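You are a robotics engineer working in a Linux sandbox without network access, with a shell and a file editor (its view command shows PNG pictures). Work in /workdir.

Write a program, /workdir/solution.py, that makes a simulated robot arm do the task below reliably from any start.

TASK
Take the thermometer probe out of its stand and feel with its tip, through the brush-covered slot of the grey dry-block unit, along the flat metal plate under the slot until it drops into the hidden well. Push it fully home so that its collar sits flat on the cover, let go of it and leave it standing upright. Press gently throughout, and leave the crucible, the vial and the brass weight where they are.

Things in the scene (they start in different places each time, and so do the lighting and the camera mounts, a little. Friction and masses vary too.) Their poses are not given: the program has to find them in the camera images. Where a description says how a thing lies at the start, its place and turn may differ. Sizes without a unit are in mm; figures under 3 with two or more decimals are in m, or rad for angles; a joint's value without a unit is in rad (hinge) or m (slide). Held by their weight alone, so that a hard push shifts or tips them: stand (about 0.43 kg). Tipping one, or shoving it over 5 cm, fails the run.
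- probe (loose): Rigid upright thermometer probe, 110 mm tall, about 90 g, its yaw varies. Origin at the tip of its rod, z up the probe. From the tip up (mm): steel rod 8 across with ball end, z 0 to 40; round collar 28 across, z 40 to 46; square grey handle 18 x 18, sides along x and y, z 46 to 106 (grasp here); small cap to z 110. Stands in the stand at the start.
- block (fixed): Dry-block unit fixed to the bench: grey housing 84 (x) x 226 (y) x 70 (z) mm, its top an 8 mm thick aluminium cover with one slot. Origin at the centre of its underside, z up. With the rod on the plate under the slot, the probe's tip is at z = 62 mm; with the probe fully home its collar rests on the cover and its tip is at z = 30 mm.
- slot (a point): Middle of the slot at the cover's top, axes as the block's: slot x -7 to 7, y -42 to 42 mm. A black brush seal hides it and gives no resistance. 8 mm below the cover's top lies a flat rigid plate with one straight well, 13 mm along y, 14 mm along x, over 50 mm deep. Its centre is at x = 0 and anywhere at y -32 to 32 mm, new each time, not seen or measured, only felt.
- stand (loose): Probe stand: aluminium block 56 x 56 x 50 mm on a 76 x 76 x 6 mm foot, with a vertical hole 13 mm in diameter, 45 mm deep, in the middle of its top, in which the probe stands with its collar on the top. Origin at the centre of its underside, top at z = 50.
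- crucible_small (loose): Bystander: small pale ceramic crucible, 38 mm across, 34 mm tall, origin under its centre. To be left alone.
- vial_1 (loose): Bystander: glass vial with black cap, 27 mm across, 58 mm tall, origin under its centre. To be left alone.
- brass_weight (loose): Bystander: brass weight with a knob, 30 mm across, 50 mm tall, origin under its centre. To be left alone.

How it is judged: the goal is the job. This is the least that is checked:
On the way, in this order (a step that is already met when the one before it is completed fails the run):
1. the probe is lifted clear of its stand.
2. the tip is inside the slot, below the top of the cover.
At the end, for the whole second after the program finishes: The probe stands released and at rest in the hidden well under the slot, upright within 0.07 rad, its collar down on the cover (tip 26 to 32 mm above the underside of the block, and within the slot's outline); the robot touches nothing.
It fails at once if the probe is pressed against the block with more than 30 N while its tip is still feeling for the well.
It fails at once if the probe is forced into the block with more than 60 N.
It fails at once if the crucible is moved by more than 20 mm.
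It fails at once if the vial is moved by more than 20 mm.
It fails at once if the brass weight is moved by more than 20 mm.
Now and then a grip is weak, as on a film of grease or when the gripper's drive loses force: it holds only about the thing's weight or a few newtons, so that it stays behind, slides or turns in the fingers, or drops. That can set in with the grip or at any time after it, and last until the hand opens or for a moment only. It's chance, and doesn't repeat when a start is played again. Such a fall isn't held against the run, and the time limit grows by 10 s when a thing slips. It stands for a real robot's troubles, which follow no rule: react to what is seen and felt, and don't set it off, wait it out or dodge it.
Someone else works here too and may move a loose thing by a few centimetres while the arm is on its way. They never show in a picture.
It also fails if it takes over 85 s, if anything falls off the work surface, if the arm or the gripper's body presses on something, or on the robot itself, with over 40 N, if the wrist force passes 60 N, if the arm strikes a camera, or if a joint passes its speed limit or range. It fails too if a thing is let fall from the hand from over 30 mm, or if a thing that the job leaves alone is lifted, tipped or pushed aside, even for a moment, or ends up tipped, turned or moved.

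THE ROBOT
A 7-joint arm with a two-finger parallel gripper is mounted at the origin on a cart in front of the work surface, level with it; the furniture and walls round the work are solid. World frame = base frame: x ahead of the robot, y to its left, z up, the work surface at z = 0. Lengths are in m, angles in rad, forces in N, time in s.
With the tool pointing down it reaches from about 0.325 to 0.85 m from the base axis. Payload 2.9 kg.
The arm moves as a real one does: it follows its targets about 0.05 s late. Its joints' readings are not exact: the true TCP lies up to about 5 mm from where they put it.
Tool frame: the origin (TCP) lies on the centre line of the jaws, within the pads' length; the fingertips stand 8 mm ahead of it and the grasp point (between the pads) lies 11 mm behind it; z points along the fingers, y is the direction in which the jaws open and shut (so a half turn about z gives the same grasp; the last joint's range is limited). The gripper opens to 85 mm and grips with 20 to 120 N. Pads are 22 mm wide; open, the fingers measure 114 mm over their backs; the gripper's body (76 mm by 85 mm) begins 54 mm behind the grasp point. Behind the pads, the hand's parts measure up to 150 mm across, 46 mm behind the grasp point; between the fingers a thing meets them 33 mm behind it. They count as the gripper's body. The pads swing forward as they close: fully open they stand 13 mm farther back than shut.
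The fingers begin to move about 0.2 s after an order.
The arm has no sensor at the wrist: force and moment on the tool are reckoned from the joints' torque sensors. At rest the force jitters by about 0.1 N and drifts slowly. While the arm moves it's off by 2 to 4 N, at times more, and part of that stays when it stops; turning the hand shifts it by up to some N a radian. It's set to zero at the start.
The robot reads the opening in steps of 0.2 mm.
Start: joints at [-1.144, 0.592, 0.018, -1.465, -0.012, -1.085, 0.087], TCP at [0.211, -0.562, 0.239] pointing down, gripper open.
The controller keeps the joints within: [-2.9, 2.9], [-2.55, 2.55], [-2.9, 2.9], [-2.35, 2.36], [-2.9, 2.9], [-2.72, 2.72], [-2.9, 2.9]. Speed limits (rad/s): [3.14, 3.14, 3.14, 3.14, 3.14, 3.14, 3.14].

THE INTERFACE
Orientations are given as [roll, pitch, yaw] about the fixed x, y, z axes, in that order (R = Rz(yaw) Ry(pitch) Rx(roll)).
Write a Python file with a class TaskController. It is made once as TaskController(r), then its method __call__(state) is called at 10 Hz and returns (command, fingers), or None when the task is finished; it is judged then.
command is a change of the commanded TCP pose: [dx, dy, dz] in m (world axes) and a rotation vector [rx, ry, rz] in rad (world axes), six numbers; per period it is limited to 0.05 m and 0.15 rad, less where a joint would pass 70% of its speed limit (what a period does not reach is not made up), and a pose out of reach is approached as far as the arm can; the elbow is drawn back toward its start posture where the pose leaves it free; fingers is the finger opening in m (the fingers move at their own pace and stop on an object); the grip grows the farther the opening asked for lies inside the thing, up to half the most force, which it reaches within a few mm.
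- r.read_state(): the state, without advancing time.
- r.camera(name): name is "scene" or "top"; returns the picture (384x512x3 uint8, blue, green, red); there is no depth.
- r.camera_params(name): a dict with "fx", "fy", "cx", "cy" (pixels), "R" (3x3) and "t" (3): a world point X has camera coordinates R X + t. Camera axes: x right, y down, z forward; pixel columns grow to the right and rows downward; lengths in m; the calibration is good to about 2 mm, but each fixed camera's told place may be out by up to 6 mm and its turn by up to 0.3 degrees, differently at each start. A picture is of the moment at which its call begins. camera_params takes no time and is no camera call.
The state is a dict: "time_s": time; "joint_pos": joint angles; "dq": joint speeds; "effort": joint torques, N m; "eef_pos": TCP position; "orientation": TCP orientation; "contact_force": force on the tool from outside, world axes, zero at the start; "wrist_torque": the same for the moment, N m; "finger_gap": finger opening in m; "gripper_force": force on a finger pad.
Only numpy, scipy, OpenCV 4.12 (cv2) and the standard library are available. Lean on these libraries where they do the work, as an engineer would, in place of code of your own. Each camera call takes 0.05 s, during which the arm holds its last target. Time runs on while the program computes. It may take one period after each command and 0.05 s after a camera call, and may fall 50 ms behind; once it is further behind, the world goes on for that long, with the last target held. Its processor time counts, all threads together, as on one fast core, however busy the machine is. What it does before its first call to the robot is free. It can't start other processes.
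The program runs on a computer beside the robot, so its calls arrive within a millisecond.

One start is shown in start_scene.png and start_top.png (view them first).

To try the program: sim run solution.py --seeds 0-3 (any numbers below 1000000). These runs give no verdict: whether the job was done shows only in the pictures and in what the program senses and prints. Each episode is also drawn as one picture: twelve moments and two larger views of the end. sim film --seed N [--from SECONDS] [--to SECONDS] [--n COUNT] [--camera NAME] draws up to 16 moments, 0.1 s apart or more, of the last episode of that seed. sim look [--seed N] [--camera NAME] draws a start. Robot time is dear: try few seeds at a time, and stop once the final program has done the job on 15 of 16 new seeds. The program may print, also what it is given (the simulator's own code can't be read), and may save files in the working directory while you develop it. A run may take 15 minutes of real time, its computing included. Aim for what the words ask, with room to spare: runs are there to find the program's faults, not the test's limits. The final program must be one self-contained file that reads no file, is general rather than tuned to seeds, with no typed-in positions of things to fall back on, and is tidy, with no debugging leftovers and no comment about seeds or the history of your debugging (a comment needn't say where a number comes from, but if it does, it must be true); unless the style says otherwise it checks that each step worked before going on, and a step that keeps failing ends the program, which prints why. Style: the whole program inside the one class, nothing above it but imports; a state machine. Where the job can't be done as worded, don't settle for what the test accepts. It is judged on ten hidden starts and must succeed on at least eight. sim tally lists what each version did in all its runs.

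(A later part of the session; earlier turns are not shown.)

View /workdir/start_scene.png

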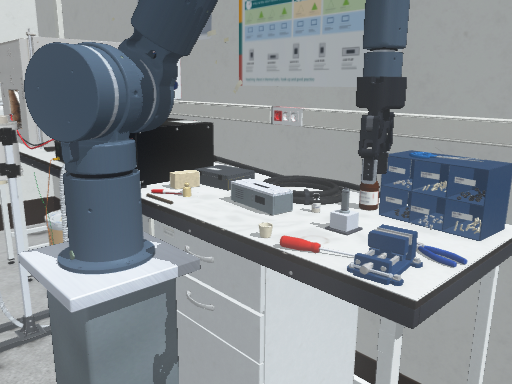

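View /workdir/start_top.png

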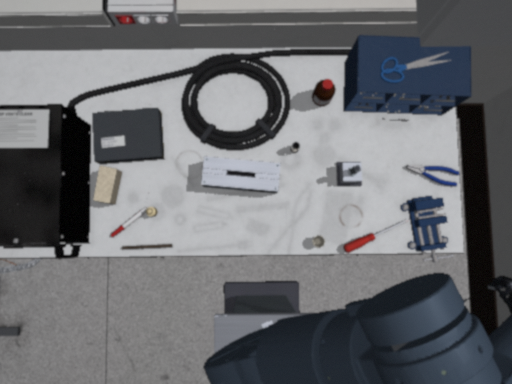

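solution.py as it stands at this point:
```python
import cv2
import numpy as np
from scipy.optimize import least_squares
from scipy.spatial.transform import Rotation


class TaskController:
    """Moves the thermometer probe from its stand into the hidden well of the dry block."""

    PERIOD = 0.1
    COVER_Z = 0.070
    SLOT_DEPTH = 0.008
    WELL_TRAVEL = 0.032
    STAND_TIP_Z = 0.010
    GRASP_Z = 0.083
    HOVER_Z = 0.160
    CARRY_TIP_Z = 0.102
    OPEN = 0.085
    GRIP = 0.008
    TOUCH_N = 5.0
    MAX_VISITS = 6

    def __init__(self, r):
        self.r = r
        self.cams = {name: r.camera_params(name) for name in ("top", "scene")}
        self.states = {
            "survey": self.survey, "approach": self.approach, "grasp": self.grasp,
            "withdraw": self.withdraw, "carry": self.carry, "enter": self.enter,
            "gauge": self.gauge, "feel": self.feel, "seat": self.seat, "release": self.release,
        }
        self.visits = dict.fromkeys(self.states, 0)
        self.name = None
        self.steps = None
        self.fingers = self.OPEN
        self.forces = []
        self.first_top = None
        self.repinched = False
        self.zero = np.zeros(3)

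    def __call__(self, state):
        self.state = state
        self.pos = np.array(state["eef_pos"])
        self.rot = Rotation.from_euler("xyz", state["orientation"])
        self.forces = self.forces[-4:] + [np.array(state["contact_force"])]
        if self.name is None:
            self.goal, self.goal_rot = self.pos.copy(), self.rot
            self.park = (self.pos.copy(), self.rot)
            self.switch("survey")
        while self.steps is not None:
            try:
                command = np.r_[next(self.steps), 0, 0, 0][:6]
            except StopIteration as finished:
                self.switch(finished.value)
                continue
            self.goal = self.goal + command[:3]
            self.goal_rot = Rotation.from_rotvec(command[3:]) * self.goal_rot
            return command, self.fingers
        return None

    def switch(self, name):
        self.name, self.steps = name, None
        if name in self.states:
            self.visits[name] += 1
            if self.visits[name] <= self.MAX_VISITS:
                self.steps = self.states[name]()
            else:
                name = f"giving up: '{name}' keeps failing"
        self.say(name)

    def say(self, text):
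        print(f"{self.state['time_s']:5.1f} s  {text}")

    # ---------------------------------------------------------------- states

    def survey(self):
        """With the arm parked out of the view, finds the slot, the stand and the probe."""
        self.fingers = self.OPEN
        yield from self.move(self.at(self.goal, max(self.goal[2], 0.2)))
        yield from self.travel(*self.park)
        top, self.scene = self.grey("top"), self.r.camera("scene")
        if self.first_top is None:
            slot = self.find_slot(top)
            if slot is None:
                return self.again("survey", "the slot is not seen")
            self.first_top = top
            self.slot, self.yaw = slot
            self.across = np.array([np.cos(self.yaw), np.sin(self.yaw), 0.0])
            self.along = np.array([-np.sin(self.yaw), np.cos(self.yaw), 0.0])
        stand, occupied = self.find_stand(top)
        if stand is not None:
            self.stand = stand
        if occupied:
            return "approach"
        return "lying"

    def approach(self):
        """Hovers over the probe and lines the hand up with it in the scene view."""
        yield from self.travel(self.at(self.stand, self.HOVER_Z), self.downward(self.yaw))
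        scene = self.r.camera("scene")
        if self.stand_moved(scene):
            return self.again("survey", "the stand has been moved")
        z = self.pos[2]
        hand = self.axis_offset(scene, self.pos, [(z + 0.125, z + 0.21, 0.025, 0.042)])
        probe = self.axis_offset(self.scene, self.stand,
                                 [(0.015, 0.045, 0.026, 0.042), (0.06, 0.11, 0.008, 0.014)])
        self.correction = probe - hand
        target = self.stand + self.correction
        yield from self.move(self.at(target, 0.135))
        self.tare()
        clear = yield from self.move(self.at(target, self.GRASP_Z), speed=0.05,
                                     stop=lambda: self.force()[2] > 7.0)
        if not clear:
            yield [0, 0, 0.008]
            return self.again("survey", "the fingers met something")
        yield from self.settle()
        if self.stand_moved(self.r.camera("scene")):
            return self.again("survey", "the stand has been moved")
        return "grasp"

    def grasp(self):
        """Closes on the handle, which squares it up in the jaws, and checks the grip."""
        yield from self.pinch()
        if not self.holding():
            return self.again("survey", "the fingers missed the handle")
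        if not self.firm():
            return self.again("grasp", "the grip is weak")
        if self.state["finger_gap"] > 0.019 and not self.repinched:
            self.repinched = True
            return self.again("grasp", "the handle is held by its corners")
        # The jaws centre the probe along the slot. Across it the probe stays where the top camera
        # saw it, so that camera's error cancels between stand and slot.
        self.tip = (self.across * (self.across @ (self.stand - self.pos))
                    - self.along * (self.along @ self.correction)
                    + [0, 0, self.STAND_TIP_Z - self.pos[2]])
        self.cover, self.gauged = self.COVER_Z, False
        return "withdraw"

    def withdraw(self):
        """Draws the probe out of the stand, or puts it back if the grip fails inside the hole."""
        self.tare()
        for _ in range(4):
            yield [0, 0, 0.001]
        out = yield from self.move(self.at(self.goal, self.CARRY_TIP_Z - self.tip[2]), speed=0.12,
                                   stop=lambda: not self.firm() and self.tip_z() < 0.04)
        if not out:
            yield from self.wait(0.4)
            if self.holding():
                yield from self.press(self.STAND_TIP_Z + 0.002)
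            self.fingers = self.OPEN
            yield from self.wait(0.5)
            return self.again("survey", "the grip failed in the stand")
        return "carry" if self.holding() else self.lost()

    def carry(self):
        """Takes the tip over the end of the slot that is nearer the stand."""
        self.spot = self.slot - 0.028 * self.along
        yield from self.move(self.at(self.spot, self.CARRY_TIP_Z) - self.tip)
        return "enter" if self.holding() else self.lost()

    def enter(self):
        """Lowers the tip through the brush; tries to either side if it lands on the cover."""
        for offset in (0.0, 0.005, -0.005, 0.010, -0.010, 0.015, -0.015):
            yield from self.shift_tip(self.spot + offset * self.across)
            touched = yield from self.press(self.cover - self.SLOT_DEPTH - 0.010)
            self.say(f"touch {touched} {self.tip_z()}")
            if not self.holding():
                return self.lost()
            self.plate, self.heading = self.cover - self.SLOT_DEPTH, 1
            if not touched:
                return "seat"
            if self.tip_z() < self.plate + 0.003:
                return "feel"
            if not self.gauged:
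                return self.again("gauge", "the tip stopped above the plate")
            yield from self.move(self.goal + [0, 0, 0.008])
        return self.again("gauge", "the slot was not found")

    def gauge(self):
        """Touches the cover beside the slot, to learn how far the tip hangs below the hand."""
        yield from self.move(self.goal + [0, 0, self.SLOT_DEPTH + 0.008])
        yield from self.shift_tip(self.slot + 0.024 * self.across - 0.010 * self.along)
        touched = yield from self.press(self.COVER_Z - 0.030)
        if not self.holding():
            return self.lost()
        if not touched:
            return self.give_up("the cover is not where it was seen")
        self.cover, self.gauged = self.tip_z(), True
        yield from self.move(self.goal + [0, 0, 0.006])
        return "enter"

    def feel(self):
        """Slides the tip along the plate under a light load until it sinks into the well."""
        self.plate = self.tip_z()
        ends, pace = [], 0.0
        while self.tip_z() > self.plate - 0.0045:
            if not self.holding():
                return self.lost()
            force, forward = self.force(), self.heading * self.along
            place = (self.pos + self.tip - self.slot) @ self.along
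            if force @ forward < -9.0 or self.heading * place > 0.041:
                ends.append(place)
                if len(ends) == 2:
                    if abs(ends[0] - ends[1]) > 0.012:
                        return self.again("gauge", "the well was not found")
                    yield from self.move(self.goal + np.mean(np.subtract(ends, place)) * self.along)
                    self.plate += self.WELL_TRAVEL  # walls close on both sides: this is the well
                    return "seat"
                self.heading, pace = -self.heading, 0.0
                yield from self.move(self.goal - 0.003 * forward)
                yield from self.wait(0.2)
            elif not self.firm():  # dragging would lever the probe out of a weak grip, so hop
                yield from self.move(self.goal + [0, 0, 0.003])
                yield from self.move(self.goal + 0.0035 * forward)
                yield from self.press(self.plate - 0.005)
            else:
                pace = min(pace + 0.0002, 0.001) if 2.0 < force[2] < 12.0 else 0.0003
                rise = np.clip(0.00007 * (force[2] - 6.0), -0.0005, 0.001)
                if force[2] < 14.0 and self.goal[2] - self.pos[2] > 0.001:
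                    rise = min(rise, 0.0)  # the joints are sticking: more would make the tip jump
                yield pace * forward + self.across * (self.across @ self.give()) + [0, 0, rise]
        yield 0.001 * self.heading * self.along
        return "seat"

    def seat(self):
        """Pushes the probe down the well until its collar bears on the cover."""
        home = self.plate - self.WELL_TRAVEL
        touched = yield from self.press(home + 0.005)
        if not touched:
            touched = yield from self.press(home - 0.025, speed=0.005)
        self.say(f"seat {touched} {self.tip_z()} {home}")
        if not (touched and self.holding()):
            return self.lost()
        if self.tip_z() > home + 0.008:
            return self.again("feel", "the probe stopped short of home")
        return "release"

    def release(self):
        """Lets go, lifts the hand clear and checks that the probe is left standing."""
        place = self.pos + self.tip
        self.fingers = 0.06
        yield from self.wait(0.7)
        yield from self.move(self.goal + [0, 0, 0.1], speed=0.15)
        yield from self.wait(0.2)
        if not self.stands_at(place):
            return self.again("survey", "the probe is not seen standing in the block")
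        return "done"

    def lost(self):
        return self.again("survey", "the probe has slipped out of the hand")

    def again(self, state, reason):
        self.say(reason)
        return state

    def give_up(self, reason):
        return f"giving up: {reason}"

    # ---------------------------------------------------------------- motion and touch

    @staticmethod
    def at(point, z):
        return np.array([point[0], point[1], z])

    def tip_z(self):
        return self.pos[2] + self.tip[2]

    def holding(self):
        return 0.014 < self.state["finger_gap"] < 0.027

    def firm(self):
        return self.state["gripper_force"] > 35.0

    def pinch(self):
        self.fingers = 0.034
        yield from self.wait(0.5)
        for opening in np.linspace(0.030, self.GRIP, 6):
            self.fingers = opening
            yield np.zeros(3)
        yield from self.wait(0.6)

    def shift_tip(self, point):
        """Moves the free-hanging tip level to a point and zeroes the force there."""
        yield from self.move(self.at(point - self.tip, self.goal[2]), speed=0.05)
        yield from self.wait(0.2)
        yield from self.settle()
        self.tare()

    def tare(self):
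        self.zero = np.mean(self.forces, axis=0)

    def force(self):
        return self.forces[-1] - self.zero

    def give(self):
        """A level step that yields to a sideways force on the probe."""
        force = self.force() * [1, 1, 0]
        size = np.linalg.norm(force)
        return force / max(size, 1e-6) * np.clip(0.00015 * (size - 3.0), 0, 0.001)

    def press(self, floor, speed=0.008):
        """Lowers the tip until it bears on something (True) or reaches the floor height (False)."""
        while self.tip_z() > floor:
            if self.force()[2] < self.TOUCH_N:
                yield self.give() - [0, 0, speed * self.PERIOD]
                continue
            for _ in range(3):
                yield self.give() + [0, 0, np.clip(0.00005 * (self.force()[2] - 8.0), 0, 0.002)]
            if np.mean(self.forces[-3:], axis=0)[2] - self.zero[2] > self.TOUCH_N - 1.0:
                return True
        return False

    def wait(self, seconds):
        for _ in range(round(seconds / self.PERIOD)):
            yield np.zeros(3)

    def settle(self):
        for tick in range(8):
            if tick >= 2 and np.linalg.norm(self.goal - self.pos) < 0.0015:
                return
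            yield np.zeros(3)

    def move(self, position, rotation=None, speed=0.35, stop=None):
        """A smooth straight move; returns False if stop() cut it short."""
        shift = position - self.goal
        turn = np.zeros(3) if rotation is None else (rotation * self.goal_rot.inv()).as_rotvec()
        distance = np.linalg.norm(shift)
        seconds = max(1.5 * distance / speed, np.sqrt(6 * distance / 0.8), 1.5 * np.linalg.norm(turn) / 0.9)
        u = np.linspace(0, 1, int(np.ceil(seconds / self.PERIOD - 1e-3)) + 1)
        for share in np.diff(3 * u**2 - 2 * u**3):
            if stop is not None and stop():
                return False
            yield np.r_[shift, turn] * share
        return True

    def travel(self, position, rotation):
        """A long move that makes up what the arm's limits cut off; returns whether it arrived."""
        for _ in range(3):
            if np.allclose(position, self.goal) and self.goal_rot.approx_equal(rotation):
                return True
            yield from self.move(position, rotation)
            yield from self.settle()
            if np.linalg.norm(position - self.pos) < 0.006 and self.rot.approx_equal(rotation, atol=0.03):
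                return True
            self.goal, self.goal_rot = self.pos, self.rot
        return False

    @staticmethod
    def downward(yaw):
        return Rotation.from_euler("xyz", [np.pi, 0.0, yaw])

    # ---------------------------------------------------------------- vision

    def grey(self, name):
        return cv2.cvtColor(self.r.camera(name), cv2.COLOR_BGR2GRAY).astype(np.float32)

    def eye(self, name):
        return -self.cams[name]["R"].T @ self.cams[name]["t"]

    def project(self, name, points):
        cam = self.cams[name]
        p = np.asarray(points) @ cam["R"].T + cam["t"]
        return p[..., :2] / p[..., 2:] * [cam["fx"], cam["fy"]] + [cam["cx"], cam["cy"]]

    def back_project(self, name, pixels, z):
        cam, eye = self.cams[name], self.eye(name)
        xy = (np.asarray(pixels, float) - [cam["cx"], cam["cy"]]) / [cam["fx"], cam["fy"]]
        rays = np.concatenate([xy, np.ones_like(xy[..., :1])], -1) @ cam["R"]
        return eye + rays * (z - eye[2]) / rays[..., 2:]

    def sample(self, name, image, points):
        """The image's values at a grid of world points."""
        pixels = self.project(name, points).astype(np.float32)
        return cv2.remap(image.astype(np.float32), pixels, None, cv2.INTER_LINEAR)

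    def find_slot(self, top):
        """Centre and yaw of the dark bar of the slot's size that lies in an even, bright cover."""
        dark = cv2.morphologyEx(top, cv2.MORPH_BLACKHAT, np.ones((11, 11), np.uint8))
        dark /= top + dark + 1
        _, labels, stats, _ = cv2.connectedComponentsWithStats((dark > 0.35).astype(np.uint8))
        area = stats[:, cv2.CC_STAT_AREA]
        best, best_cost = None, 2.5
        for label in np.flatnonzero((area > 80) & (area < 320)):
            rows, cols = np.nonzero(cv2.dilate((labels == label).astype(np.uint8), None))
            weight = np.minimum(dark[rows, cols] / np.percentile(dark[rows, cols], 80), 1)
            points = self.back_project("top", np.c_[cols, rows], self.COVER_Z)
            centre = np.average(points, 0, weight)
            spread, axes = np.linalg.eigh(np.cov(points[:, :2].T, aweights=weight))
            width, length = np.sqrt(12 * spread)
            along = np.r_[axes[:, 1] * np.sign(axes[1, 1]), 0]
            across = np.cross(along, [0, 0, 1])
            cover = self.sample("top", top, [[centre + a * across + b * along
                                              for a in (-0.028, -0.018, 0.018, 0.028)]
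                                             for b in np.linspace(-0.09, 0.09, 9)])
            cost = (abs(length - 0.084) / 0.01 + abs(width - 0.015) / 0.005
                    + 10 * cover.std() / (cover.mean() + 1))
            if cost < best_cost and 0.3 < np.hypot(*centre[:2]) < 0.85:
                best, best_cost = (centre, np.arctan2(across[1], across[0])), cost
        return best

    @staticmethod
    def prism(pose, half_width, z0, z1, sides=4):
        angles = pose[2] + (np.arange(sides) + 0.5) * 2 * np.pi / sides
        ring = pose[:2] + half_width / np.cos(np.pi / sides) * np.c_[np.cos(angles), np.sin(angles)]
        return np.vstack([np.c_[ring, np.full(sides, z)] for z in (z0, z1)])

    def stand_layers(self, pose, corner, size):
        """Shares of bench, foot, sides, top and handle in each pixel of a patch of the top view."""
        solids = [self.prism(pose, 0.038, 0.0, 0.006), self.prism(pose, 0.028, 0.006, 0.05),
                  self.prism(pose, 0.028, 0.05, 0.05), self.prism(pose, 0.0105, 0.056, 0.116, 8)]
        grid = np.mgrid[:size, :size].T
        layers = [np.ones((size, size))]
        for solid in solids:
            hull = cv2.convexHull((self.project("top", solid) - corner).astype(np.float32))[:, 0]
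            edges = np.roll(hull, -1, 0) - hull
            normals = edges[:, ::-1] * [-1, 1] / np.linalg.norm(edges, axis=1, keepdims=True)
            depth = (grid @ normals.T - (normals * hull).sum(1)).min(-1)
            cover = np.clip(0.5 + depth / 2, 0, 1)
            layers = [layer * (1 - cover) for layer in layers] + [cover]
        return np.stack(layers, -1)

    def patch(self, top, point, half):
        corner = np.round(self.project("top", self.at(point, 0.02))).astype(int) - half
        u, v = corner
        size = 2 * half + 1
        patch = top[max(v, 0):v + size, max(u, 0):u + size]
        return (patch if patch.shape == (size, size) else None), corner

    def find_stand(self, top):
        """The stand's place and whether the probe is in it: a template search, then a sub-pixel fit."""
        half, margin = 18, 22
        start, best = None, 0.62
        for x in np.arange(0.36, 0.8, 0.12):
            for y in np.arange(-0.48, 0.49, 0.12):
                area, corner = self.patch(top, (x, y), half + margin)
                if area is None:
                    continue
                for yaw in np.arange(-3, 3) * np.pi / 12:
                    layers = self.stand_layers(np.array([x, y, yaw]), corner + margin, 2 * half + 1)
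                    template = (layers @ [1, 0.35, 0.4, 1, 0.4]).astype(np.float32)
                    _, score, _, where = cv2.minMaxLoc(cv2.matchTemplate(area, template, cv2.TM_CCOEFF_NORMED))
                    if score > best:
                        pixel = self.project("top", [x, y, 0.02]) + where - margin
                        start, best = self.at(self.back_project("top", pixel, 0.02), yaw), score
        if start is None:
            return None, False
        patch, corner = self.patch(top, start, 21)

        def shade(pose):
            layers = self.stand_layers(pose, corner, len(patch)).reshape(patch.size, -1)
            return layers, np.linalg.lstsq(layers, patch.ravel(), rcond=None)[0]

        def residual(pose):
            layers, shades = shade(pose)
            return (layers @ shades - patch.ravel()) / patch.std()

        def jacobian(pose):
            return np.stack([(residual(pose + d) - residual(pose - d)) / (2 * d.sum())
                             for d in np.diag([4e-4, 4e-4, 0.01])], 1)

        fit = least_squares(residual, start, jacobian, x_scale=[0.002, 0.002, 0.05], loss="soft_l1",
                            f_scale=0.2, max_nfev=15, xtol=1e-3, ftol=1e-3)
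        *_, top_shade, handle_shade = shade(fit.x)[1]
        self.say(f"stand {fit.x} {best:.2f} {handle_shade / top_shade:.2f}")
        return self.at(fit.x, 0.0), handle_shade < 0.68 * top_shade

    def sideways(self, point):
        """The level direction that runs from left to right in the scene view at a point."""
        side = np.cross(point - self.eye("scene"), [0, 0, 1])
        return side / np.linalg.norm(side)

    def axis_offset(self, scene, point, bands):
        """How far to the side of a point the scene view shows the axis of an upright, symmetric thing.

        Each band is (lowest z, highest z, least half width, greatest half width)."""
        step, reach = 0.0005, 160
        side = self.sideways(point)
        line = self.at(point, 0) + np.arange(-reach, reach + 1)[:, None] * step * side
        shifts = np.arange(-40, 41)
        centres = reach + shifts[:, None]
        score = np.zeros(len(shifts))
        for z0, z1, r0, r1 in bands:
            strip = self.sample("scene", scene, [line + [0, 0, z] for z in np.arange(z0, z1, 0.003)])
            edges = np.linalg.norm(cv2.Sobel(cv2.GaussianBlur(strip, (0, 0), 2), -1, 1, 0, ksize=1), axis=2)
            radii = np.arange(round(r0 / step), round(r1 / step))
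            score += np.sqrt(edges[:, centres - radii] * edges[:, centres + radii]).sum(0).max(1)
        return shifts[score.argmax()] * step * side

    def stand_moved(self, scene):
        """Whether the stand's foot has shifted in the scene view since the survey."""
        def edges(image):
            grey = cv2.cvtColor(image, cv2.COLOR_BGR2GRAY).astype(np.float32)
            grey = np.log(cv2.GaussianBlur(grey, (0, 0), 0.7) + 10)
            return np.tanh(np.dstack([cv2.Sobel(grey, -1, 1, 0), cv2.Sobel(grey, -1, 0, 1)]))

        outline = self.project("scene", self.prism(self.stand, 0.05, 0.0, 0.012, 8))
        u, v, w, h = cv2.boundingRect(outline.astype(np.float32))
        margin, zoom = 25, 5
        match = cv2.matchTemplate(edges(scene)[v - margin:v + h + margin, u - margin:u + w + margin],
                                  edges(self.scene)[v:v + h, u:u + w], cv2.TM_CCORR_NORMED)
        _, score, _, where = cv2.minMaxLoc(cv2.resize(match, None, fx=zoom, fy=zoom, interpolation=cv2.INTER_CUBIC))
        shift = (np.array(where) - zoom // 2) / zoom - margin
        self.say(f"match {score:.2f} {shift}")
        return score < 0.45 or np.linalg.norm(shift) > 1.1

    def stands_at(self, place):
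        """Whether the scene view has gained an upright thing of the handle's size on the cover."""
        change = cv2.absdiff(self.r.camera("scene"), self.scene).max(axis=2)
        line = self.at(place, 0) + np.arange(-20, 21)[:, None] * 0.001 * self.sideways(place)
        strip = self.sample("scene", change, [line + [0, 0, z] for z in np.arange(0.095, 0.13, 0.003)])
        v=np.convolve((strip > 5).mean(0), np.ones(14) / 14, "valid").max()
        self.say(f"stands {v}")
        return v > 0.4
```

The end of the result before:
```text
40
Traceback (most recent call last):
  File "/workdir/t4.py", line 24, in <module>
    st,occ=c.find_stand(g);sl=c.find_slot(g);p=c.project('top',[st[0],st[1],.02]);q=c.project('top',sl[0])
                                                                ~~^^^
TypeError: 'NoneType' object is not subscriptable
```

```bash
cd /workdir; python3 - <<'E'
import pickle,cv2,numpy as np,glob
from solution import TaskController as T
c=T.__new__(T);c.say=lambda t:None
cam=pickle.load(open('d/00.pkl','rb'))['top'][1];c.cams={'top':cam};L=[]
for f in sorted(glob.glob('lk/*.png')):
    im=cv2.imread(f);g=cv2.cvtColor(im,cv2.COLOR_BGR2GRAY).astype(np.float32)
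    st,occ=c.find_stand(g);sl=c.find_slot(g)
    if not occ or sl is None: print(f,im.shape,st,occ,sl);L.append(im)
cv2.imwrite('pics/T.png',np.hstack(L[:3]))
E
```

View /workdir/pics/T.png

```text
lk/128.png (384, 512, 3) None False (array([0.48750585, 0.2032142 , 0.07      ]), np.float64(-0.06343671863655134))
```

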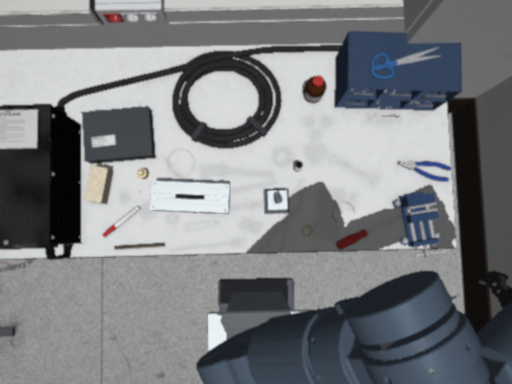

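```bash
cd /workdir; sed -i 's/start, best = None, 0.62/start, best = None, 0.3/' solution.py; sed -i 's/1-.42\*/1-.55*/' t4.py; OMP_NUM_THREADS=1 python3 t4.py
```

```text
[ 0.6   0.49  0.68  0.42  0.34  0.47  0.6   0.41  1.    0.    0.17  0.02  0.38 -0.32  0.39 -0.03 -0.35]
[  0.87   0.52   0.8    0.45   0.48   0.52   0.72   0.45   1.     0.   275.14  99.     0.47  -0.17   0.5    0.11  -0.06]
[  0.95   0.58   0.91   0.53   0.64   0.58   0.82   0.53   1.     1.   716.29 119.8    0.63  -0.05   0.57   0.24   0.33]
[402.74 407.03 408.19 454.11 598.07 617.86 618.66 624.95 687.64 716.29] [ 99.    99.    99.    99.    99.    99.    99.    99.   115.55 119.8 ] 0.24074074074074073
```

```bash
cd /workdir; cp solution.py v1.py; cat > solution.py <<'E'
import cv2
import numpy as np
from scipy.optimize import least_squares
from scipy.spatial.transform import Rotation


class TaskController:
    """Moves the thermometer probe from its stand into the hidden well of the dry block.

    A state machine. Each state is a generator that yields one motion command a period and
    returns the name of the next state:

        survey -> approach -> grasp -> withdraw -> carry -> enter -> feel -> seat -> release

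    'gauge' finds the tip's height again when it is in doubt. If the probe leaves the hand, the
    machine goes back to 'survey'; a fallen probe is picked up by 'retrieve' and 'upend'.
    """

    PERIOD = 0.1
    UP = np.array([0.0, 0.0, 1.0])
    MAX_VISITS = 7          # entries into one state before the program gives up

    # The things (m, rad)
    COVER_Z = 0.070
    SLOT_DEPTH = 0.008      # from the cover down to the plate
    WELL_TRAVEL = 0.032     # from the plate down to the tip's place when home
    STAND_TIP_Z = 0.010     # the tip's height in the stand
    HANDLE_MIDDLE = 0.076   # from the tip
    LYING_SLOPE = 0.083     # a fallen probe rests on its collar and the end of its handle

    # The hand (m, N)
    GRASP_Z = 0.083
    HOVER_Z = 0.160
    TURN_Z = 0.240
    CARRY_TIP_Z = 0.102
    OPEN = 0.085
    GRIP = 0.008
    TOUCH_N = 5.0

    def __init__(self, r):
        self.r = r
        self.cams = {name: r.camera_params(name) for name in ("top", "scene")}
        empty_handed = (self.survey, self.approach, self.grasp, self.retrieve, self.release)
        loaded = (self.withdraw, self.upend, self.carry, self.enter, self.gauge, self.feel, self.seat)
        self.states = {state.__name__: state for state in empty_handed + loaded}
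        self.loaded = {state.__name__ for state in loaded}
        self.visits = dict.fromkeys(self.states, 0)
        self.name = None            # the current state
        self.steps = None           # its generator
        self.fingers = self.OPEN
        self.forces = []            # the latest force readings
        self.zero = np.zeros(3)     # the force reading with nothing touched
        self.tip = np.zeros(3)      # from the TCP to the probe's tip, world axes
        self.slot = None
        self.reference = None       # the latest top view with the probe in its stand

    def __call__(self, state):
        self.state = state
        self.pos = np.array(state["eef_pos"])
        self.rot = Rotation.from_euler("xyz", state["orientation"])
        self.forces = self.forces[-4:] + [np.array(state["contact_force"])]
        if self.name is None:
            self.goal, self.goal_rot = self.park = self.pos, self.rot
            self.switch("survey")
        elif self.name in self.loaded and not self.holding():
            self.switch(self.retry("survey", "the probe has slipped out of the hand"))
        while self.steps is not None:
            try:
                command = np.r_[next(self.steps), 0, 0, 0][:6]
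            except StopIteration as finished:
                self.switch(finished.value)
                continue
            self.goal = self.goal + command[:3]
            self.goal_rot = Rotation.from_rotvec(command[3:]) * self.goal_rot
            return command, self.fingers
        return None

    def switch(self, name):
        """Enters a state; any other name ends the program."""
        if self.visits.get(name) == self.MAX_VISITS:
            name = self.give_up(f"'{name}' keeps failing")
        self.say(name)
        self.name, self.steps = name, None
        if name in self.states:
            self.visits[name] += 1
            self.steps = self.states[name]()

    def retry(self, state, reason):
        self.say(reason)
        return state

    @staticmethod
    def give_up(reason):
        return f"giving up: {reason}"

    def say(self, text):
        print(f"{self.state['time_s']:5.1f} s  {text}")

    # ---------------------------------------------------------------- states

    def survey(self):
        """With the arm parked out of the view, finds the slot, the stand and the probe."""
        self.fingers = self.OPEN
        if self.pos[2] < self.HOVER_Z:
            yield from self.wait(0.5)
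            yield from self.move(self.at(self.goal, self.HOVER_Z + 0.03))
        yield from self.travel(*self.park)
        self.top = self.grey(self.r.camera("top"))
        self.scene = self.r.camera("scene")
        if self.slot is None:
            self.slot, self.yaw = self.find_slot()
            if self.slot is None:
                return self.retry("survey", "the slot is not seen")
            self.across, self.along = self.level(self.yaw), self.level(self.yaw + np.pi / 2)
        stand, occupied = self.find_stand()
        if occupied:
            self.stand, self.reference = stand, self.top
            return "approach"
        if self.reference is None:
            return self.retry("survey", "the probe is not seen in its stand")
        return "retrieve"

    def approach(self):
        """Lines the hand up with the probe in the scene view and lowers it round the handle."""
        if not (yield from self.travel(self.at(self.stand, self.HOVER_Z), self.downward(self.yaw))):
            return self.retry("survey", "the arm did not reach the stand")
        scene = self.r.camera("scene")
        if self.stand_moved(scene):
            return self.retry("survey", "the stand has been moved")
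        wrist_bands = [(self.pos[2] + 0.125, self.pos[2] + 0.21, 0.025, 0.042)]
        stand_bands = [(0.015, 0.045, 0.026, 0.042), (0.06, 0.11, 0.008, 0.014)]
        self.correction = (self.axis_offset(self.scene, self.stand, stand_bands)
                           - self.axis_offset(scene, self.pos, wrist_bands))
        target = self.stand + self.correction
        yield from self.move(self.at(target, 0.135))
        self.tare()
        if not (yield from self.move(self.at(target, self.GRASP_Z), speed=0.05, stop=self.bumped)):
            yield 0.008 * self.UP
            return self.retry("survey", "the fingers met something")
        yield from self.settle()
        if self.stand_moved(self.r.camera("scene")):
            return self.retry("survey", "the stand has been moved")
        return "grasp"

    def grasp(self):
        """Closes on the handle with the jaws along the slot's direction, and checks the grip."""
        yield from self.pinch()
        if not self.holding():
            return self.retry("survey", "the fingers missed the handle")
        if not self.firm():
            return self.retry("grasp", "the grip is weak")
        # The jaws centre the probe along the slot. Across it the probe stays where the top camera
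        # saw it, so that camera's error cancels between the stand and the slot.
        self.tip = (self.across * (self.across @ (self.stand - self.pos))
                    - self.along * (self.along @ self.correction)
                    + self.UP * (self.STAND_TIP_Z - self.pos[2]))
        self.cover, self.gauged = self.COVER_Z, False
        return "withdraw"

    def withdraw(self):
        """Draws the probe out of the stand, or puts it back if the grip weakens inside the hole."""
        self.tare()
        for _ in range(4):  # breaks the joints' friction before speeding up
            yield 0.001 * self.UP
        clear = yield from self.move(self.at(self.goal, self.CARRY_TIP_Z - self.tip[2]), speed=0.12,
                                     stop=lambda: not self.firm() and self.tip_z() < 0.04)
        if clear:
            return "carry"
        yield from self.wait(0.3)
        yield from self.press(self.STAND_TIP_Z + 0.002)
        return self.retry("survey", "the grip weakened in the stand")

    def carry(self):
        """Takes the tip over one end of the slot."""
        yield from self.move(self.at(self.entry(), self.CARRY_TIP_Z) - self.tip)
        return "enter"

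    def enter(self):
        """Lowers the tip through the brush, and tries to either side if it lands on the cover."""
        self.plate, self.heading = self.cover - self.SLOT_DEPTH, 1
        for offset in (0.0, 0.005, -0.005, 0.010, -0.010, 0.015, -0.015):
            yield from self.shift_tip(self.entry() + offset * self.across)
            if not (yield from self.press(self.plate - 0.010)):
                return "seat"
            if self.tip_z() < self.plate + 0.003:
                return "feel"
            if not self.gauged:
                return self.retry("gauge", "the tip stopped above the plate")
            yield from self.move(self.at(self.goal, self.cover + 0.006 - self.tip[2]))
        return self.retry("gauge", "the slot was not found")

    def gauge(self):
        """Touches the cover beside the slot, to learn how far the tip hangs below the hand."""
        yield from self.move(self.goal + 2 * self.SLOT_DEPTH * self.UP)
        yield from self.shift_tip(self.entry() + 0.024 * self.across)
        if not (yield from self.press(self.COVER_Z - 0.030)):
            return self.retry("gauge", "the tip did not meet the cover")
        self.cover, self.gauged = self.tip_z(), True
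        yield from self.move(self.goal + 0.006 * self.UP)
        return "enter"

    def feel(self):
        """Slides the tip along the plate under a light load until it sinks into the well."""
        self.plate = self.tip_z()
        ends, pace = [], 0.0
        while self.tip_z() > self.plate - 0.0045:
            force, forward = self.force(), self.heading * self.along
            place = (self.pos + self.tip - self.slot) @ self.along
            if force @ forward < -9.0 or self.heading * place > 0.041:
                ends.append(place)
                self.heading, pace = -self.heading, 0.0
                yield from self.move(self.goal - 0.003 * forward)
                yield from self.wait(0.2)
                if len(ends) == 2 and abs(ends[0] - ends[1]) > 0.012:
                    return self.retry("gauge", "the well was not found")
                if len(ends) == 2:  # walls close by on both sides: the rod is down the well already
                    self.plate += self.WELL_TRAVEL
                    break
            elif not self.firm():  # dragging would lever the probe out of a weak grip, so hop
                yield from self.move(self.goal + 0.003 * self.UP)
                yield from self.move(self.goal + 0.0035 * forward)
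                yield from self.press(self.plate - 0.005)
            else:
                pace = min(pace + 0.0002, 0.001) if 2.0 < force[2] < 12.0 else 0.0003
                rise = np.clip(0.00007 * (force[2] - 6.0), -0.0005, 0.001)
                if force[2] < 14.0 and self.goal[2] - self.pos[2] > 0.001:
                    rise = min(rise, 0.0)  # the joints are sticking: more would make the tip jump
                yield pace * forward + rise * self.UP + self.across * (self.across @ self.give())
        yield 0.001 * self.heading * self.along
        return "seat"

    def seat(self):
        """Pushes the probe down the well until its collar bears on the cover."""
        home = self.plate - self.WELL_TRAVEL
        touched = yield from self.press(home + 0.005)
        if not touched:
            touched = yield from self.press(home - 0.025, speed=0.005)
        if not touched:
            return self.give_up("the collar did not meet the cover")
        if self.tip_z() > home + 0.008:
            return self.retry("feel", "the probe stopped short of home")
        self.say(f"home, {1000 * (self.plate - self.tip_z()):.0f} mm below the plate")
        return "release"

    def release(self):
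        """Lets go, lifts the hand clear and checks that the probe is left standing."""
        place = self.pos + self.tip
        self.fingers = 0.06
        yield from self.wait(0.7)
        yield from self.move(self.goal + 0.1 * self.UP, speed=0.15)
        yield from self.wait(0.2)
        if not self.stands_at(place, self.r.camera("scene")):
            return self.give_up("the probe is not seen standing in the block")
        return "done"

    def retrieve(self):
        """Picks a fallen probe up, with the hand leaning toward its cap."""
        found = self.find_fallen()
        if found is None:
            return self.retry("survey", "the fallen probe is not seen")
        handle, heading = found  # the handle's middle on the surface, and the way from tip to cap
        # Of the two equal grasps, takes the one that leaves the last joint room for 'upend'.
        swing = np.angle(np.exp(1j * (self.yaw + np.pi / 2 - heading)))
        yaw = self.yaw + np.copysign(np.pi / 2, swing) - swing
        hinge = self.level(heading + np.pi / 2)
        for lean in np.radians([45, 30, 15]):
            rotation = Rotation.from_rotvec(lean * hinge) * self.downward(yaw)
            if self.has_room(handle, rotation):
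                break
        else:
            return self.give_up("the hand has no room to pick the fallen probe up")
        target = handle + self.correction
        self.fingers, self.tip = 0.05, np.zeros(3)
        yield from self.travel(self.at(target, self.TURN_Z), self.downward(yaw))
        if not (yield from self.travel(self.at(target, 0.15), rotation)):
            return self.retry("survey", "the arm did not reach the fallen probe")
        self.tare()
        reach = 0.004 * np.cos(lean) + 0.011 * np.sin(lean)  # of the fingertips below the TCP
        yield from self.move(target + (reach + 0.026) * self.UP, speed=0.08, stop=self.bumped)
        yield from self.shift_tip(target)
        touched = yield from self.press(target[2] + reach - 0.008)
        surface = self.pos[2] - reach
        yield from self.move(self.goal + 0.006 * self.UP)
        if not touched or surface > target[2] + 0.008:
            return self.retry("survey", "the fingers did not come down beside the fallen probe")
        for _ in range(3):
            yield from self.pinch()
            if self.firm() or not self.holding():
                break
        if not (self.holding() and self.firm()):
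            return self.retry("survey", "no firm hold on the fallen probe")
        lying = Rotation.from_rotvec((np.pi / 2 + self.LYING_SLOPE) * hinge)
        tip = self.at(self.pos, surface + 0.0115) - lying.apply(self.HANDLE_MIDDLE * self.UP)
        spin = Rotation.from_rotvec(swing * self.UP)
        self.tip = (spin * lying.inv()).apply(tip - self.pos)
        self.upend_path = (self.downward(yaw), self.downward(yaw + swing), spin * lying.inv() * rotation)
        return "upend"

    def upend(self):
        """Turns the retrieved probe upright over the slot; the hand then leans along the slot."""
        yield from self.move(self.at(self.goal, 0.15), speed=0.2)
        for rotation in self.upend_path:
            if not (yield from self.travel(self.at(self.entry() - self.tip, self.TURN_Z), rotation)):
                return self.give_up("the arm cannot turn the probe upright")
        yield from self.move(self.at(self.entry(), self.COVER_Z + 0.025) - self.tip, speed=0.15)
        return "gauge"

    # ---------------------------------------------------------------- motion and touch

    @staticmethod
    def at(point, z):
        return np.array([point[0], point[1], z])

    @staticmethod
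    def level(angle):
        return np.array([np.cos(angle), np.sin(angle), 0.0])

    @staticmethod
    def downward(yaw):
        return Rotation.from_euler("xyz", [np.pi, 0.0, yaw])

    def entry(self):
        """Where the tip goes into the slot: near one end, so that one pass covers the plate."""
        return self.slot - 0.028 * self.along

    def tip_z(self):
        return self.pos[2] + self.tip[2]

    def holding(self):
        return 0.014 < self.state["finger_gap"] < 0.028

    def firm(self):
        return self.state["gripper_force"] > 35.0

    def tare(self):
        self.zero = np.mean(self.forces, axis=0)

    def force(self):
        return self.forces[-1] - self.zero

    def bumped(self):
        return self.force()[2] > 7.0

    def give(self):
        """A level step that yields to a sideways force."""
        force = self.at(self.force(), 0.0)
        size = np.linalg.norm(force)
        return force / max(size, 1e-6) * np.clip(0.00015 * (size - 3.0), 0, 0.001)

    def wait(self, seconds):
        for _ in range(round(seconds / self.PERIOD)):
            yield np.zeros(3)

    def settle(self):
        yield from self.wait(0.2)
        for _ in range(6):
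            if np.linalg.norm(self.goal - self.pos) < 0.0015:
                return
            yield np.zeros(3)

    def move(self, position, rotation=None, speed=0.35, stop=None):
        """A smooth straight move; returns False if stop() cut it short."""
        shift = position - self.goal
        turn = np.zeros(3) if rotation is None else (rotation * self.goal_rot.inv()).as_rotvec()
        distance = np.linalg.norm(shift)
        acceleration, turn_speed = 0.8, 0.9
        seconds = max(1.5 * distance / speed, np.sqrt(6 * distance / acceleration),
                      1.5 * np.linalg.norm(turn) / turn_speed)
        progress = np.linspace(0, 1, int(np.ceil(seconds / self.PERIOD - 1e-3)) + 1)
        for share in np.diff(3 * progress**2 - 2 * progress**3):
            if stop is not None and stop():
                return False
            yield np.r_[shift, turn] * share
        return True

    def travel(self, position, rotation):
        """A long move that makes up what the arm's limits cut off; returns whether it arrived."""
        for _ in range(3):
            yield from self.move(position, rotation)
            yield from self.settle()
            if np.linalg.norm(position - self.pos) < 0.007 and self.rot.approx_equal(rotation, atol=0.03):
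                return True
            self.goal, self.goal_rot = self.pos, self.rot
        return False

    def shift_tip(self, point):
        """Moves the free tip level to a point and zeroes the force there."""
        yield from self.move(self.at(point - self.tip, self.goal[2]), speed=0.05)
        yield from self.wait(0.2)
        yield from self.settle()
        self.tare()

    def press(self, floor, speed=0.008):
        """Lowers the tip until it bears on something (True) or reaches the floor height (False)."""
        while self.tip_z() > floor:
            if self.force()[2] < self.TOUCH_N:
                yield self.give() - speed * self.PERIOD * self.UP
                continue
            for _ in range(3):  # eases any overshoot off and sees whether the force lasts
                yield self.give() + np.clip(0.00005 * (self.force()[2] - 8.0), 0, 0.002) * self.UP
            if np.mean(self.forces[-3:], axis=0)[2] - self.zero[2] > self.TOUCH_N - 1.0:
                return True
        return False

    def pinch(self):
        """Takes a fresh grip on the handle, closing slowly over the last millimetres."""
        self.fingers = 0.034
        yield from self.wait(0.5)
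        for opening in np.linspace(0.030, self.GRIP, 6):
            self.fingers = opening
            yield np.zeros(3)
        yield from self.wait(0.6)

    # ---------------------------------------------------------------- camera geometry

    def eye(self, name):
        return -self.cams[name]["R"].T @ self.cams[name]["t"]

    def project(self, name, points):
        cam = self.cams[name]
        p = np.asarray(points) @ cam["R"].T + cam["t"]
        return p[..., :2] / p[..., 2:] * [cam["fx"], cam["fy"]] + [cam["cx"], cam["cy"]]

    def back_project(self, name, pixels, z):
        cam, eye = self.cams[name], self.eye(name)
        xy = (np.asarray(pixels, float) - [cam["cx"], cam["cy"]]) / [cam["fx"], cam["fy"]]
        rays = np.concatenate([xy, np.ones_like(xy[..., :1])], -1) @ cam["R"]
        return eye + rays * (z - eye[2]) / rays[..., 2:]

    def sample(self, name, image, points):
        """The image's values at a grid of world points."""
        pixels = self.project(name, points).astype(np.float32)
        return cv2.remap(image.astype(np.float32), pixels, None, cv2.INTER_LINEAR)

    @staticmethod
    def grey(image):
        return cv2.cvtColor(image, cv2.COLOR_BGR2GRAY).astype(np.float32)

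    @staticmethod
    def gradient(image):
        return np.dstack([cv2.Sobel(image, -1, 1, 0), cv2.Sobel(image, -1, 0, 1)])

    def edges(self, grey):
        """Signed edges that are much the same in light and in shadow."""
        return np.tanh(self.gradient(np.log(grey + 10).astype(np.float32)))

    @staticmethod
    def darkness(grey):
        """How much darker than its surroundings each small feature is, from 0 to 1."""
        dark = cv2.morphologyEx(grey, cv2.MORPH_BLACKHAT, np.ones((11, 11), np.uint8))
        return dark / (grey + dark + 1)

    # ---------------------------------------------------------------- top view

    @staticmethod
    def prism(half_width, z0, z1, sides=4):
        angles = (np.arange(sides) + 0.5) * 2 * np.pi / sides
        ring = half_width / np.cos(np.pi / sides) * np.c_[np.cos(angles), np.sin(angles)]
        return np.vstack([np.c_[ring, np.full(sides, z)] for z in (z0, z1)])

    def stand_solids(self, pose):
        """Foot, sides, top and probe handle of a stand at (x, y, yaw)."""
        parts = (self.prism(0.038, 0.0, 0.006), self.prism(0.028, 0.006, 0.05),
                 self.prism(0.028, 0.05, 0.05), self.prism(0.0105, 0.056, 0.116, 8))
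        turn = Rotation.from_euler("z", pose[2])
        return [turn.apply(part) + self.at(pose, 0.0) for part in parts]

    def fallen_solids(self, pose, surface):
        """Rod, collar and handle of a lying probe with its handle's middle at (x, y, heading)."""
        parts = (self.prism(0.004, 0.0, 0.04), self.prism(0.014, 0.04, 0.046, 8),
                 self.prism(0.009, 0.046, 0.108))
        turn = Rotation.from_euler("yz", [np.pi / 2 + self.LYING_SLOPE, pose[2]])
        return [turn.apply(part - self.HANDLE_MIDDLE * self.UP) + self.at(pose, surface + 0.0115)
                for part in parts]

    def render(self, solids, corner, size):
        """The share of the background and of each convex solid in each pixel of a top-view patch."""
        grid = np.mgrid[:size, :size].T
        layers = [np.ones((size, size))]
        for solid in solids:
            hull = cv2.convexHull((self.project("top", solid) - corner).astype(np.float32))[:, 0]
            sides = np.roll(hull, -1, 0) - hull
            normals = sides[:, ::-1] * [-1, 1] / np.linalg.norm(sides, axis=1, keepdims=True)
            depth = (grid @ normals.T - (normals * hull).sum(1)).min(-1)
            share = np.clip(0.5 + depth / 2, 0, 1)
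            layers = [layer * (1 - share) for layer in layers] + [share]
        return np.stack(layers, -1)

    def patch(self, image, point, half):
        """A square of a top-view image round a world point, and its corner pixel."""
        centre = np.round(self.project("top", point))
        size = 2 * half + 1
        channels = [cv2.getRectSubPix(channel, (size, size), tuple(centre)) for channel in cv2.split(image)]
        return cv2.merge(channels), centre - half

    def fit(self, image, solids, start, z, half):
        """Fits the edges of solids(pose) to an image; returns the pose, the shades and the misfit."""
        patch, corner = self.patch(image, self.at(start, z), half)
        seen = self.gradient(patch).astype(float).ravel()

        def shade(pose):
            layers = self.render(solids(pose), corner, len(patch))[..., 1:]
            model = self.gradient(np.ascontiguousarray(layers)).reshape(seen.size, -1)
            return model, np.linalg.lstsq(model, seen, rcond=None)[0]

        def residual(pose):
            model, shades = shade(pose)
            return (model @ shades - seen) / seen.std()

        def jacobian(pose):
            return np.stack([(residual(pose + d) - residual(pose - d)) / (2 * d.sum())
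                             for d in np.diag([4e-4, 4e-4, 0.01])], 1)

        best = least_squares(residual, start, jacobian, x_scale=[0.002, 0.002, 0.05], loss="soft_l1",
                             f_scale=0.5, max_nfev=12, xtol=1e-3, ftol=1e-3)
        return best.x, shade(best.x)[1], best.cost

    def find_slot(self):
        """Centre and yaw of the dark bar that has the slot's size and lies in a plain, light cover."""
        dark = self.darkness(self.top)
        _, labels, stats, _ = cv2.connectedComponentsWithStats((dark > 0.3).astype(np.uint8))
        area = stats[:, cv2.CC_STAT_AREA]
        best, best_cost = (None, None), 2.5
        for label in np.flatnonzero((area > 80) & (area < 320)):
            rows, cols = np.nonzero(cv2.dilate((labels == label).astype(np.uint8), None))
            weight = np.minimum(dark[rows, cols] / np.percentile(dark[rows, cols], 80), 1)
            points = self.back_project("top", np.c_[cols, rows], self.COVER_Z)
            centre = np.average(points, 0, weight)
            spread, axes = np.linalg.eigh(np.cov(points[:, :2].T, aweights=weight))
            width, length = np.sqrt(12 * spread)
            along = self.at(axes[:, 1] * np.sign(axes[1, 1]), 0.0)
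            across = np.cross(along, self.UP)
            cover = [[centre + a * across + b * along for a in (-0.028, -0.018, 0.018, 0.028)]
                     for b in np.linspace(-0.09, 0.09, 9)]
            cost = (abs(length - 0.084) / 0.01 + abs(width - 0.015) / 0.005
                    + 10 * self.sample("top", dark, cover).mean()
                    + 5 * np.mean(self.sample("top", self.top, cover) < 1.2 * np.median(self.top[labels == label])))
            if cost < best_cost and 0.3 < np.hypot(*centre[:2]) < 0.85:
                best, best_cost = (centre, np.arctan2(across[1], across[0])), cost
        return best

    def find_stand(self):
        """The stand's place and whether the probe is in it: a template search, then a fine fit."""
        half, margin = 18, 22
        edges = self.edges(self.top)
        start, best = None, 0.55
        for x in np.arange(0.36, 0.8, 0.12):  # tiles of the workspace, each with its own perspective
            for y in np.arange(-0.48, 0.49, 0.12):
                area, corner = self.patch(edges, [x, y, 0.02], half + margin)
                for yaw in np.radians(np.arange(-45, 45, 15)):
                    layers = self.render(self.stand_solids([x, y, yaw]), corner + margin, 2 * half + 1)
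                    template = self.edges(layers @ [190, 75, 80, 190, 85])
                    _, score, _, where = cv2.minMaxLoc(cv2.matchTemplate(area, template, cv2.TM_CCORR_NORMED))
                    if score > best:
                        pixel = self.project("top", [x, y, 0.02]) + where - margin
                        start, best = self.at(self.back_project("top", pixel, 0.02), yaw), score
        if start is None:
            return None, False
        pose, (foot, _, top, handle), _ = self.fit(self.top, self.stand_solids, start, 0.02, 21)
        self.dbg=(best,(top - handle)/(top - foot))
        return self.at(pose, 0.0), top - handle > 0.4 * (top - foot)

    def on_block(self, points):
        offset = points - self.slot
        return (abs(offset @ self.across) < 0.046) & (abs(offset @ self.along) < 0.117)

    def find_fallen(self):
        """The middle of a lying probe's handle and its heading, from what has darkened in the view."""
        change = np.log((self.reference + 10) / (self.top + 10))
        change = np.clip(change - np.median(change), 0, 0.5)
        half, z = 30, 0.0115
        middle = self.at(self.slot, z)
        area, corner = self.patch(change, middle, 150)
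        area += np.float32(0.02) * (np.indices(area.shape).sum(0) % 2)  # keeps blank parts from matching
        origin = np.round(self.project("top", middle)) - half
        start, best = None, 0.45
        for heading in np.radians(np.arange(0, 360, 10)):
            layers = self.render(self.fallen_solids(self.at(middle, heading), 0.0), origin, 2 * half + 1)
            template = (layers @ [0, 0.3, 0.6, 1]).astype(np.float32)
            _, score, _, where = cv2.minMaxLoc(cv2.matchTemplate(area, template, cv2.TM_CCOEFF_NORMED))
            if score > best:
                start, best = (corner + where + half, heading), score
        if start is None:
            return None
        pixel, heading = start
        surface = self.COVER_Z if self.on_block(self.back_project("top", pixel, self.COVER_Z + z)) else 0.0
        point = self.back_project("top", pixel, surface + z)
        fits = [self.fit(change, lambda pose: self.fallen_solids(pose, surface),
                         self.at(point, heading + flip), surface + z, half) for flip in (0, np.pi)]
        pose = min(fits, key=lambda fit: fit[2])[0]
        self.dbg=(best,fits)
        return self.at(pose, surface), pose[2]

    def has_room(self, handle, rotation):
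        """Whether the hand can reach a lying probe without touching anything else."""
        wrist = handle + rotation.apply([0, 0, -0.38])
        if not 0.33 < np.hypot(*wrist[:2]) < 0.82:
            return False
        # The hand's outline in the tool frame: half thickness, half width, distances behind the TCP.
        parts = ((0.014, 0.042, -0.008, 0.04), (0.022, 0.072, 0.045, 0.09), (0.042, 0.046, 0.065, 0.2))
        hand = [[x, y, -z] for thick, wide, z0, z1 in parts for x in (-thick, 0, thick)
                for y in np.linspace(-wide, wide, 9) for z in np.linspace(z0, z1, 8)]
        points = handle + 0.015 * self.UP + rotation.apply(hand)
        fixed = np.maximum(self.top, self.reference)  # the view without the probe
        clutter = (self.darkness(fixed) > 0.3) | (fixed < 0.3 * np.percentile(fixed, 80))
        heights = 0.06 * self.sample("top", clutter, [points * [1, 1, 0] + 0.02 * self.UP])[0]
        heights[np.linalg.norm((points - self.stand)[:, :2], axis=1) < 0.05] = 0.05
        heights[self.on_block(points)] = self.COVER_Z
        return not np.any((heights > handle[2]) & (points[:, 2] < heights + 0.005))

    # ---------------------------------------------------------------- scene view

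    def sideways(self, point):
        """The level direction that runs from left to right in the scene view at a point."""
        side = np.cross(point - self.eye("scene"), self.UP)
        return side / np.linalg.norm(side)

    def strip(self, image, point, offsets, z0, z1):
        """The scene view resampled on an upright plane through a point, one row for each height."""
        line = self.at(point, 0.0) + np.outer(offsets, self.sideways(point))
        return self.sample("scene", image, [line + z * self.UP for z in np.arange(z0, z1, 0.003)])

    def axis_offset(self, scene, point, bands):
        """How far to the side of a point the scene view shows the axis of an upright, symmetric thing.

        Each band is (lowest z, highest z, least half width, greatest half width).
        """
        step, reach = 0.0005, 160
        shifts = np.arange(-40, 41)
        centres = reach + shifts[:, None]
        score = np.zeros(len(shifts))
        for z0, z1, r0, r1 in bands:
            strip = self.strip(scene, point, step * np.arange(-reach, reach + 1), z0, z1)
            edges = np.linalg.norm(cv2.Sobel(cv2.GaussianBlur(strip, (0, 0), 2), -1, 1, 0, ksize=1), axis=2)
            radii = np.arange(round(r0 / step), round(r1 / step))
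            score += np.sqrt(edges[:, centres - radii] * edges[:, centres + radii]).sum(0).max(1)
        return shifts[score.argmax()] * step * self.sideways(point)

    def stand_moved(self, scene):
        """Whether the stand's foot has shifted in the scene view since the survey."""
        before, now = (self.edges(cv2.GaussianBlur(self.grey(image), (0, 0), 0.7))
                       for image in (self.scene, scene))
        outline = self.project("scene", self.stand + self.prism(0.05, 0.0, 0.012, 8))
        u, v, w, h = cv2.boundingRect(outline.astype(np.float32))
        margin, zoom = 25, 5
        match = cv2.matchTemplate(now[v - margin:v + h + margin, u - margin:u + w + margin],
                                  before[v:v + h, u:u + w], cv2.TM_CCORR_NORMED)
        _, score, _, where = cv2.minMaxLoc(cv2.resize(match, None, fx=zoom, fy=zoom, interpolation=cv2.INTER_CUBIC))
        shift = (np.array(where) - zoom // 2) / zoom - margin
        return score < 0.45 or np.linalg.norm(shift) > 1.1

    def stands_at(self, place, scene):
        """Whether the scene view has gained an upright thing of the handle's size on the cover."""
        changed = cv2.absdiff(scene, self.scene).max(axis=2) > 5
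        strip = self.strip(changed, place, 0.001 * np.arange(-25, 26), 0.095, 0.13)
        return np.convolve(strip.mean(0), np.ones(14) / 14, "valid").max() > 0.4
E
cat > t4.py <<'E'
import pickle,cv2,numpy as np,glob,time
from solution import TaskController as T
np.set_printoptions(precision=3,suppress=True,linewidth=200)
c=T.__new__(T);c.say=lambda t:None
D=[pickle.load(open(f,'rb')) for f in sorted(glob.glob('d/*.pkl'))]
S=[(d['top'][0],d['top'][1]) for d in D]+[(cv2.imread(f),D[0]['top'][1]) for f in sorted(glob.glob('lk/*.png'))]
import v1;o=v1.TaskController.__new__(v1.TaskController);o.say=c.say
rng=np.random.default_rng(0);R=[]
for im,cam in S:
    c.cams=o.cams={'top':cam};g=c.top=c.grey(im);t=time.process_time()
    st,occ=c.find_stand();d0=c.dbg;sl=c.find_slot();t=time.process_time()-t;p=c.project('top',[st[0],st[1],.02]);q=c.project('top',sl[0])
    yy,xx=np.mgrid[:384,:512];a=rng.uniform(0,7)
    sh=lambda p:g*(1-.55*np.clip((xx-p[0])*np.cos(a)+(yy-p[1])*np.sin(a)+rng.uniform(-10,10),0,1)).astype(np.float32)
    c.top=sh(q);s2=c.find_slot();c.top=sh(p);t2=c.find_stand()
    R.append([t,*d0,*c.dbg,np.linalg.norm(o.find_stand(g)[0]-st)*1e3,np.linalg.norm(o.find_slot(g)[0]-sl[0])*1e3,99 if t2[0] is None else np.linalg.norm(t2[0]-st)*1e3,99 if s2[0] is None else np.linalg.norm(s2[0]-sl[0])*1e3,0 if s2[0] is None else abs(s2[1]-sl[1])])
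R=np.array(R,float);print(R.min(0));print(np.median(R,0));print(R.max(0));print(np.sort(R[:,7])[-10:],np.sort(R[:,8])[-10:])
E
cat > t5.py <<'E'
import pickle,cv2,numpy as np,sys,time
from scipy.spatial.transform import Rotation
from solution import TaskController as T
np.set_printoptions(precision=3,suppress=True,linewidth=200)
c=T.__new__(T);L=[]
for f in sys.argv[1:]:
    log,pics,c.cams,v=pickle.load(open('e/%s.pkl'%f,'rb'));P=[p[3] for p in pics if p[0]=='top']
    c.top=c.reference=c.grey(P[0]);c.slot,c.yaw=c.find_slot();c.across,c.along=c.level(c.yaw),c.level(c.yaw+np.pi/2);c.stand=c.find_stand()[0]
    c.top=c.grey(P[1]);print(f,c.find_stand(),c.dbg);t=time.process_time();r=c.find_fallen()
    if r is None: print('none');continue
    h,a=r;print(h,a,time.process_time()-t,c.dbg,[c.has_room(h,Rotation.from_rotvec(np.radians(l)*c.level(a+np.pi/2))*c.downward(a)) for l in(45,30,15)])
    u,w=c.project('top',h).astype(int)-40;k=6
    im=cv2.resize(P[1][w:w+80,u:u+80],None,fx=k,fy=k,interpolation=cv2.INTER_CUBIC)
    for s in c.fallen_solids(c.at(h,a),h[2]): cv2.polylines(im,[cv2.convexHull(np.int32((c.project('top',s)-[u,w]+.5)*k))],True,(0,0,255))
    L.append(im)
L+=[L[0]*0]*(-len(L)%4)
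cv2.imwrite('pics/T.png',np.vstack([np.hstack(L[i:i+4]) for i in range(0,len(L),4)]))
E
export OMP_NUM_THREADS=1; python3 t4.py; python3 t5.py 2969958431 2969959203 2969958941
```

View /workdir/pics/T.png

```text
[0.36  0.685 0.669 0.65  0.567 0.022 0.002 0.021 0.019 0.   ]
[0.396 0.802 0.923 0.725 0.851 0.297 0.085 0.24  0.533 0.002]
[  0.46    0.908   1.168   0.85    1.676   6.761   0.464   0.809 115.621   1.558]
[0.454 0.466 0.47  0.477 0.496 0.539 0.541 0.585 0.626 0.809] [  2.48    3.03    3.152   4.07    4.141   6.726  99.     99.     99.    115.621]
2969958431 (array([ 0.505, -0.192,  0.   ]), np.False_) (0.6998753547668457, np.float64(0.2591342013854827))
[0.773 0.14  0.   ] 2.5827240958466415 0.21963980400000005 (0.8095825910568237, [(array([0.773, 0.14 , 2.583]), array([0.372, 0.313, 0.244]), np.float64(686.8880617510058)), (array([0.777, 0.137, 5.716]), array([-0.022,  0.08 ,  0.222]), np.float64(838.3614846173131))]) [False, False, False]
2969959203 (array([ 0.563, -0.149,  0.   ]), np.False_) (0.8172072172164917, np.float64(0.25773766561178546))
[0.53  0.055 0.07 ] 1.3706870724024705 0.17189818599999995 (0.9118690490722656, [(array([0.53 , 0.055, 1.371]), array([0.135, 0.292, 0.386]), np.float64(385.1980650721786)), (array([0.531, 0.059, 4.523]), array([-0.007, -0.008,  0.365]), np.float64(490.6877270496931))]) [False, False, False]
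2969958941 (array([ 0.467, -0.327,  0.   ]), np.False_) (0.5936384201049805, np.float64(0.24377332843865618))
[ 0.465 -0.069  0.07 ] 1.5049450236137603 0.1605845320000001 (0.8514622449874878, [(array([ 0.465, -0.069,  1.505]), array([0.26 , 0.135, 0.375]), np.float64(457.98808845978544)), (array([ 0.466, -0.068,  4.713]), array([-0.01 , -0.021,  0.338]), np.float64(570.8082388065873))]) [False, False, False]
```

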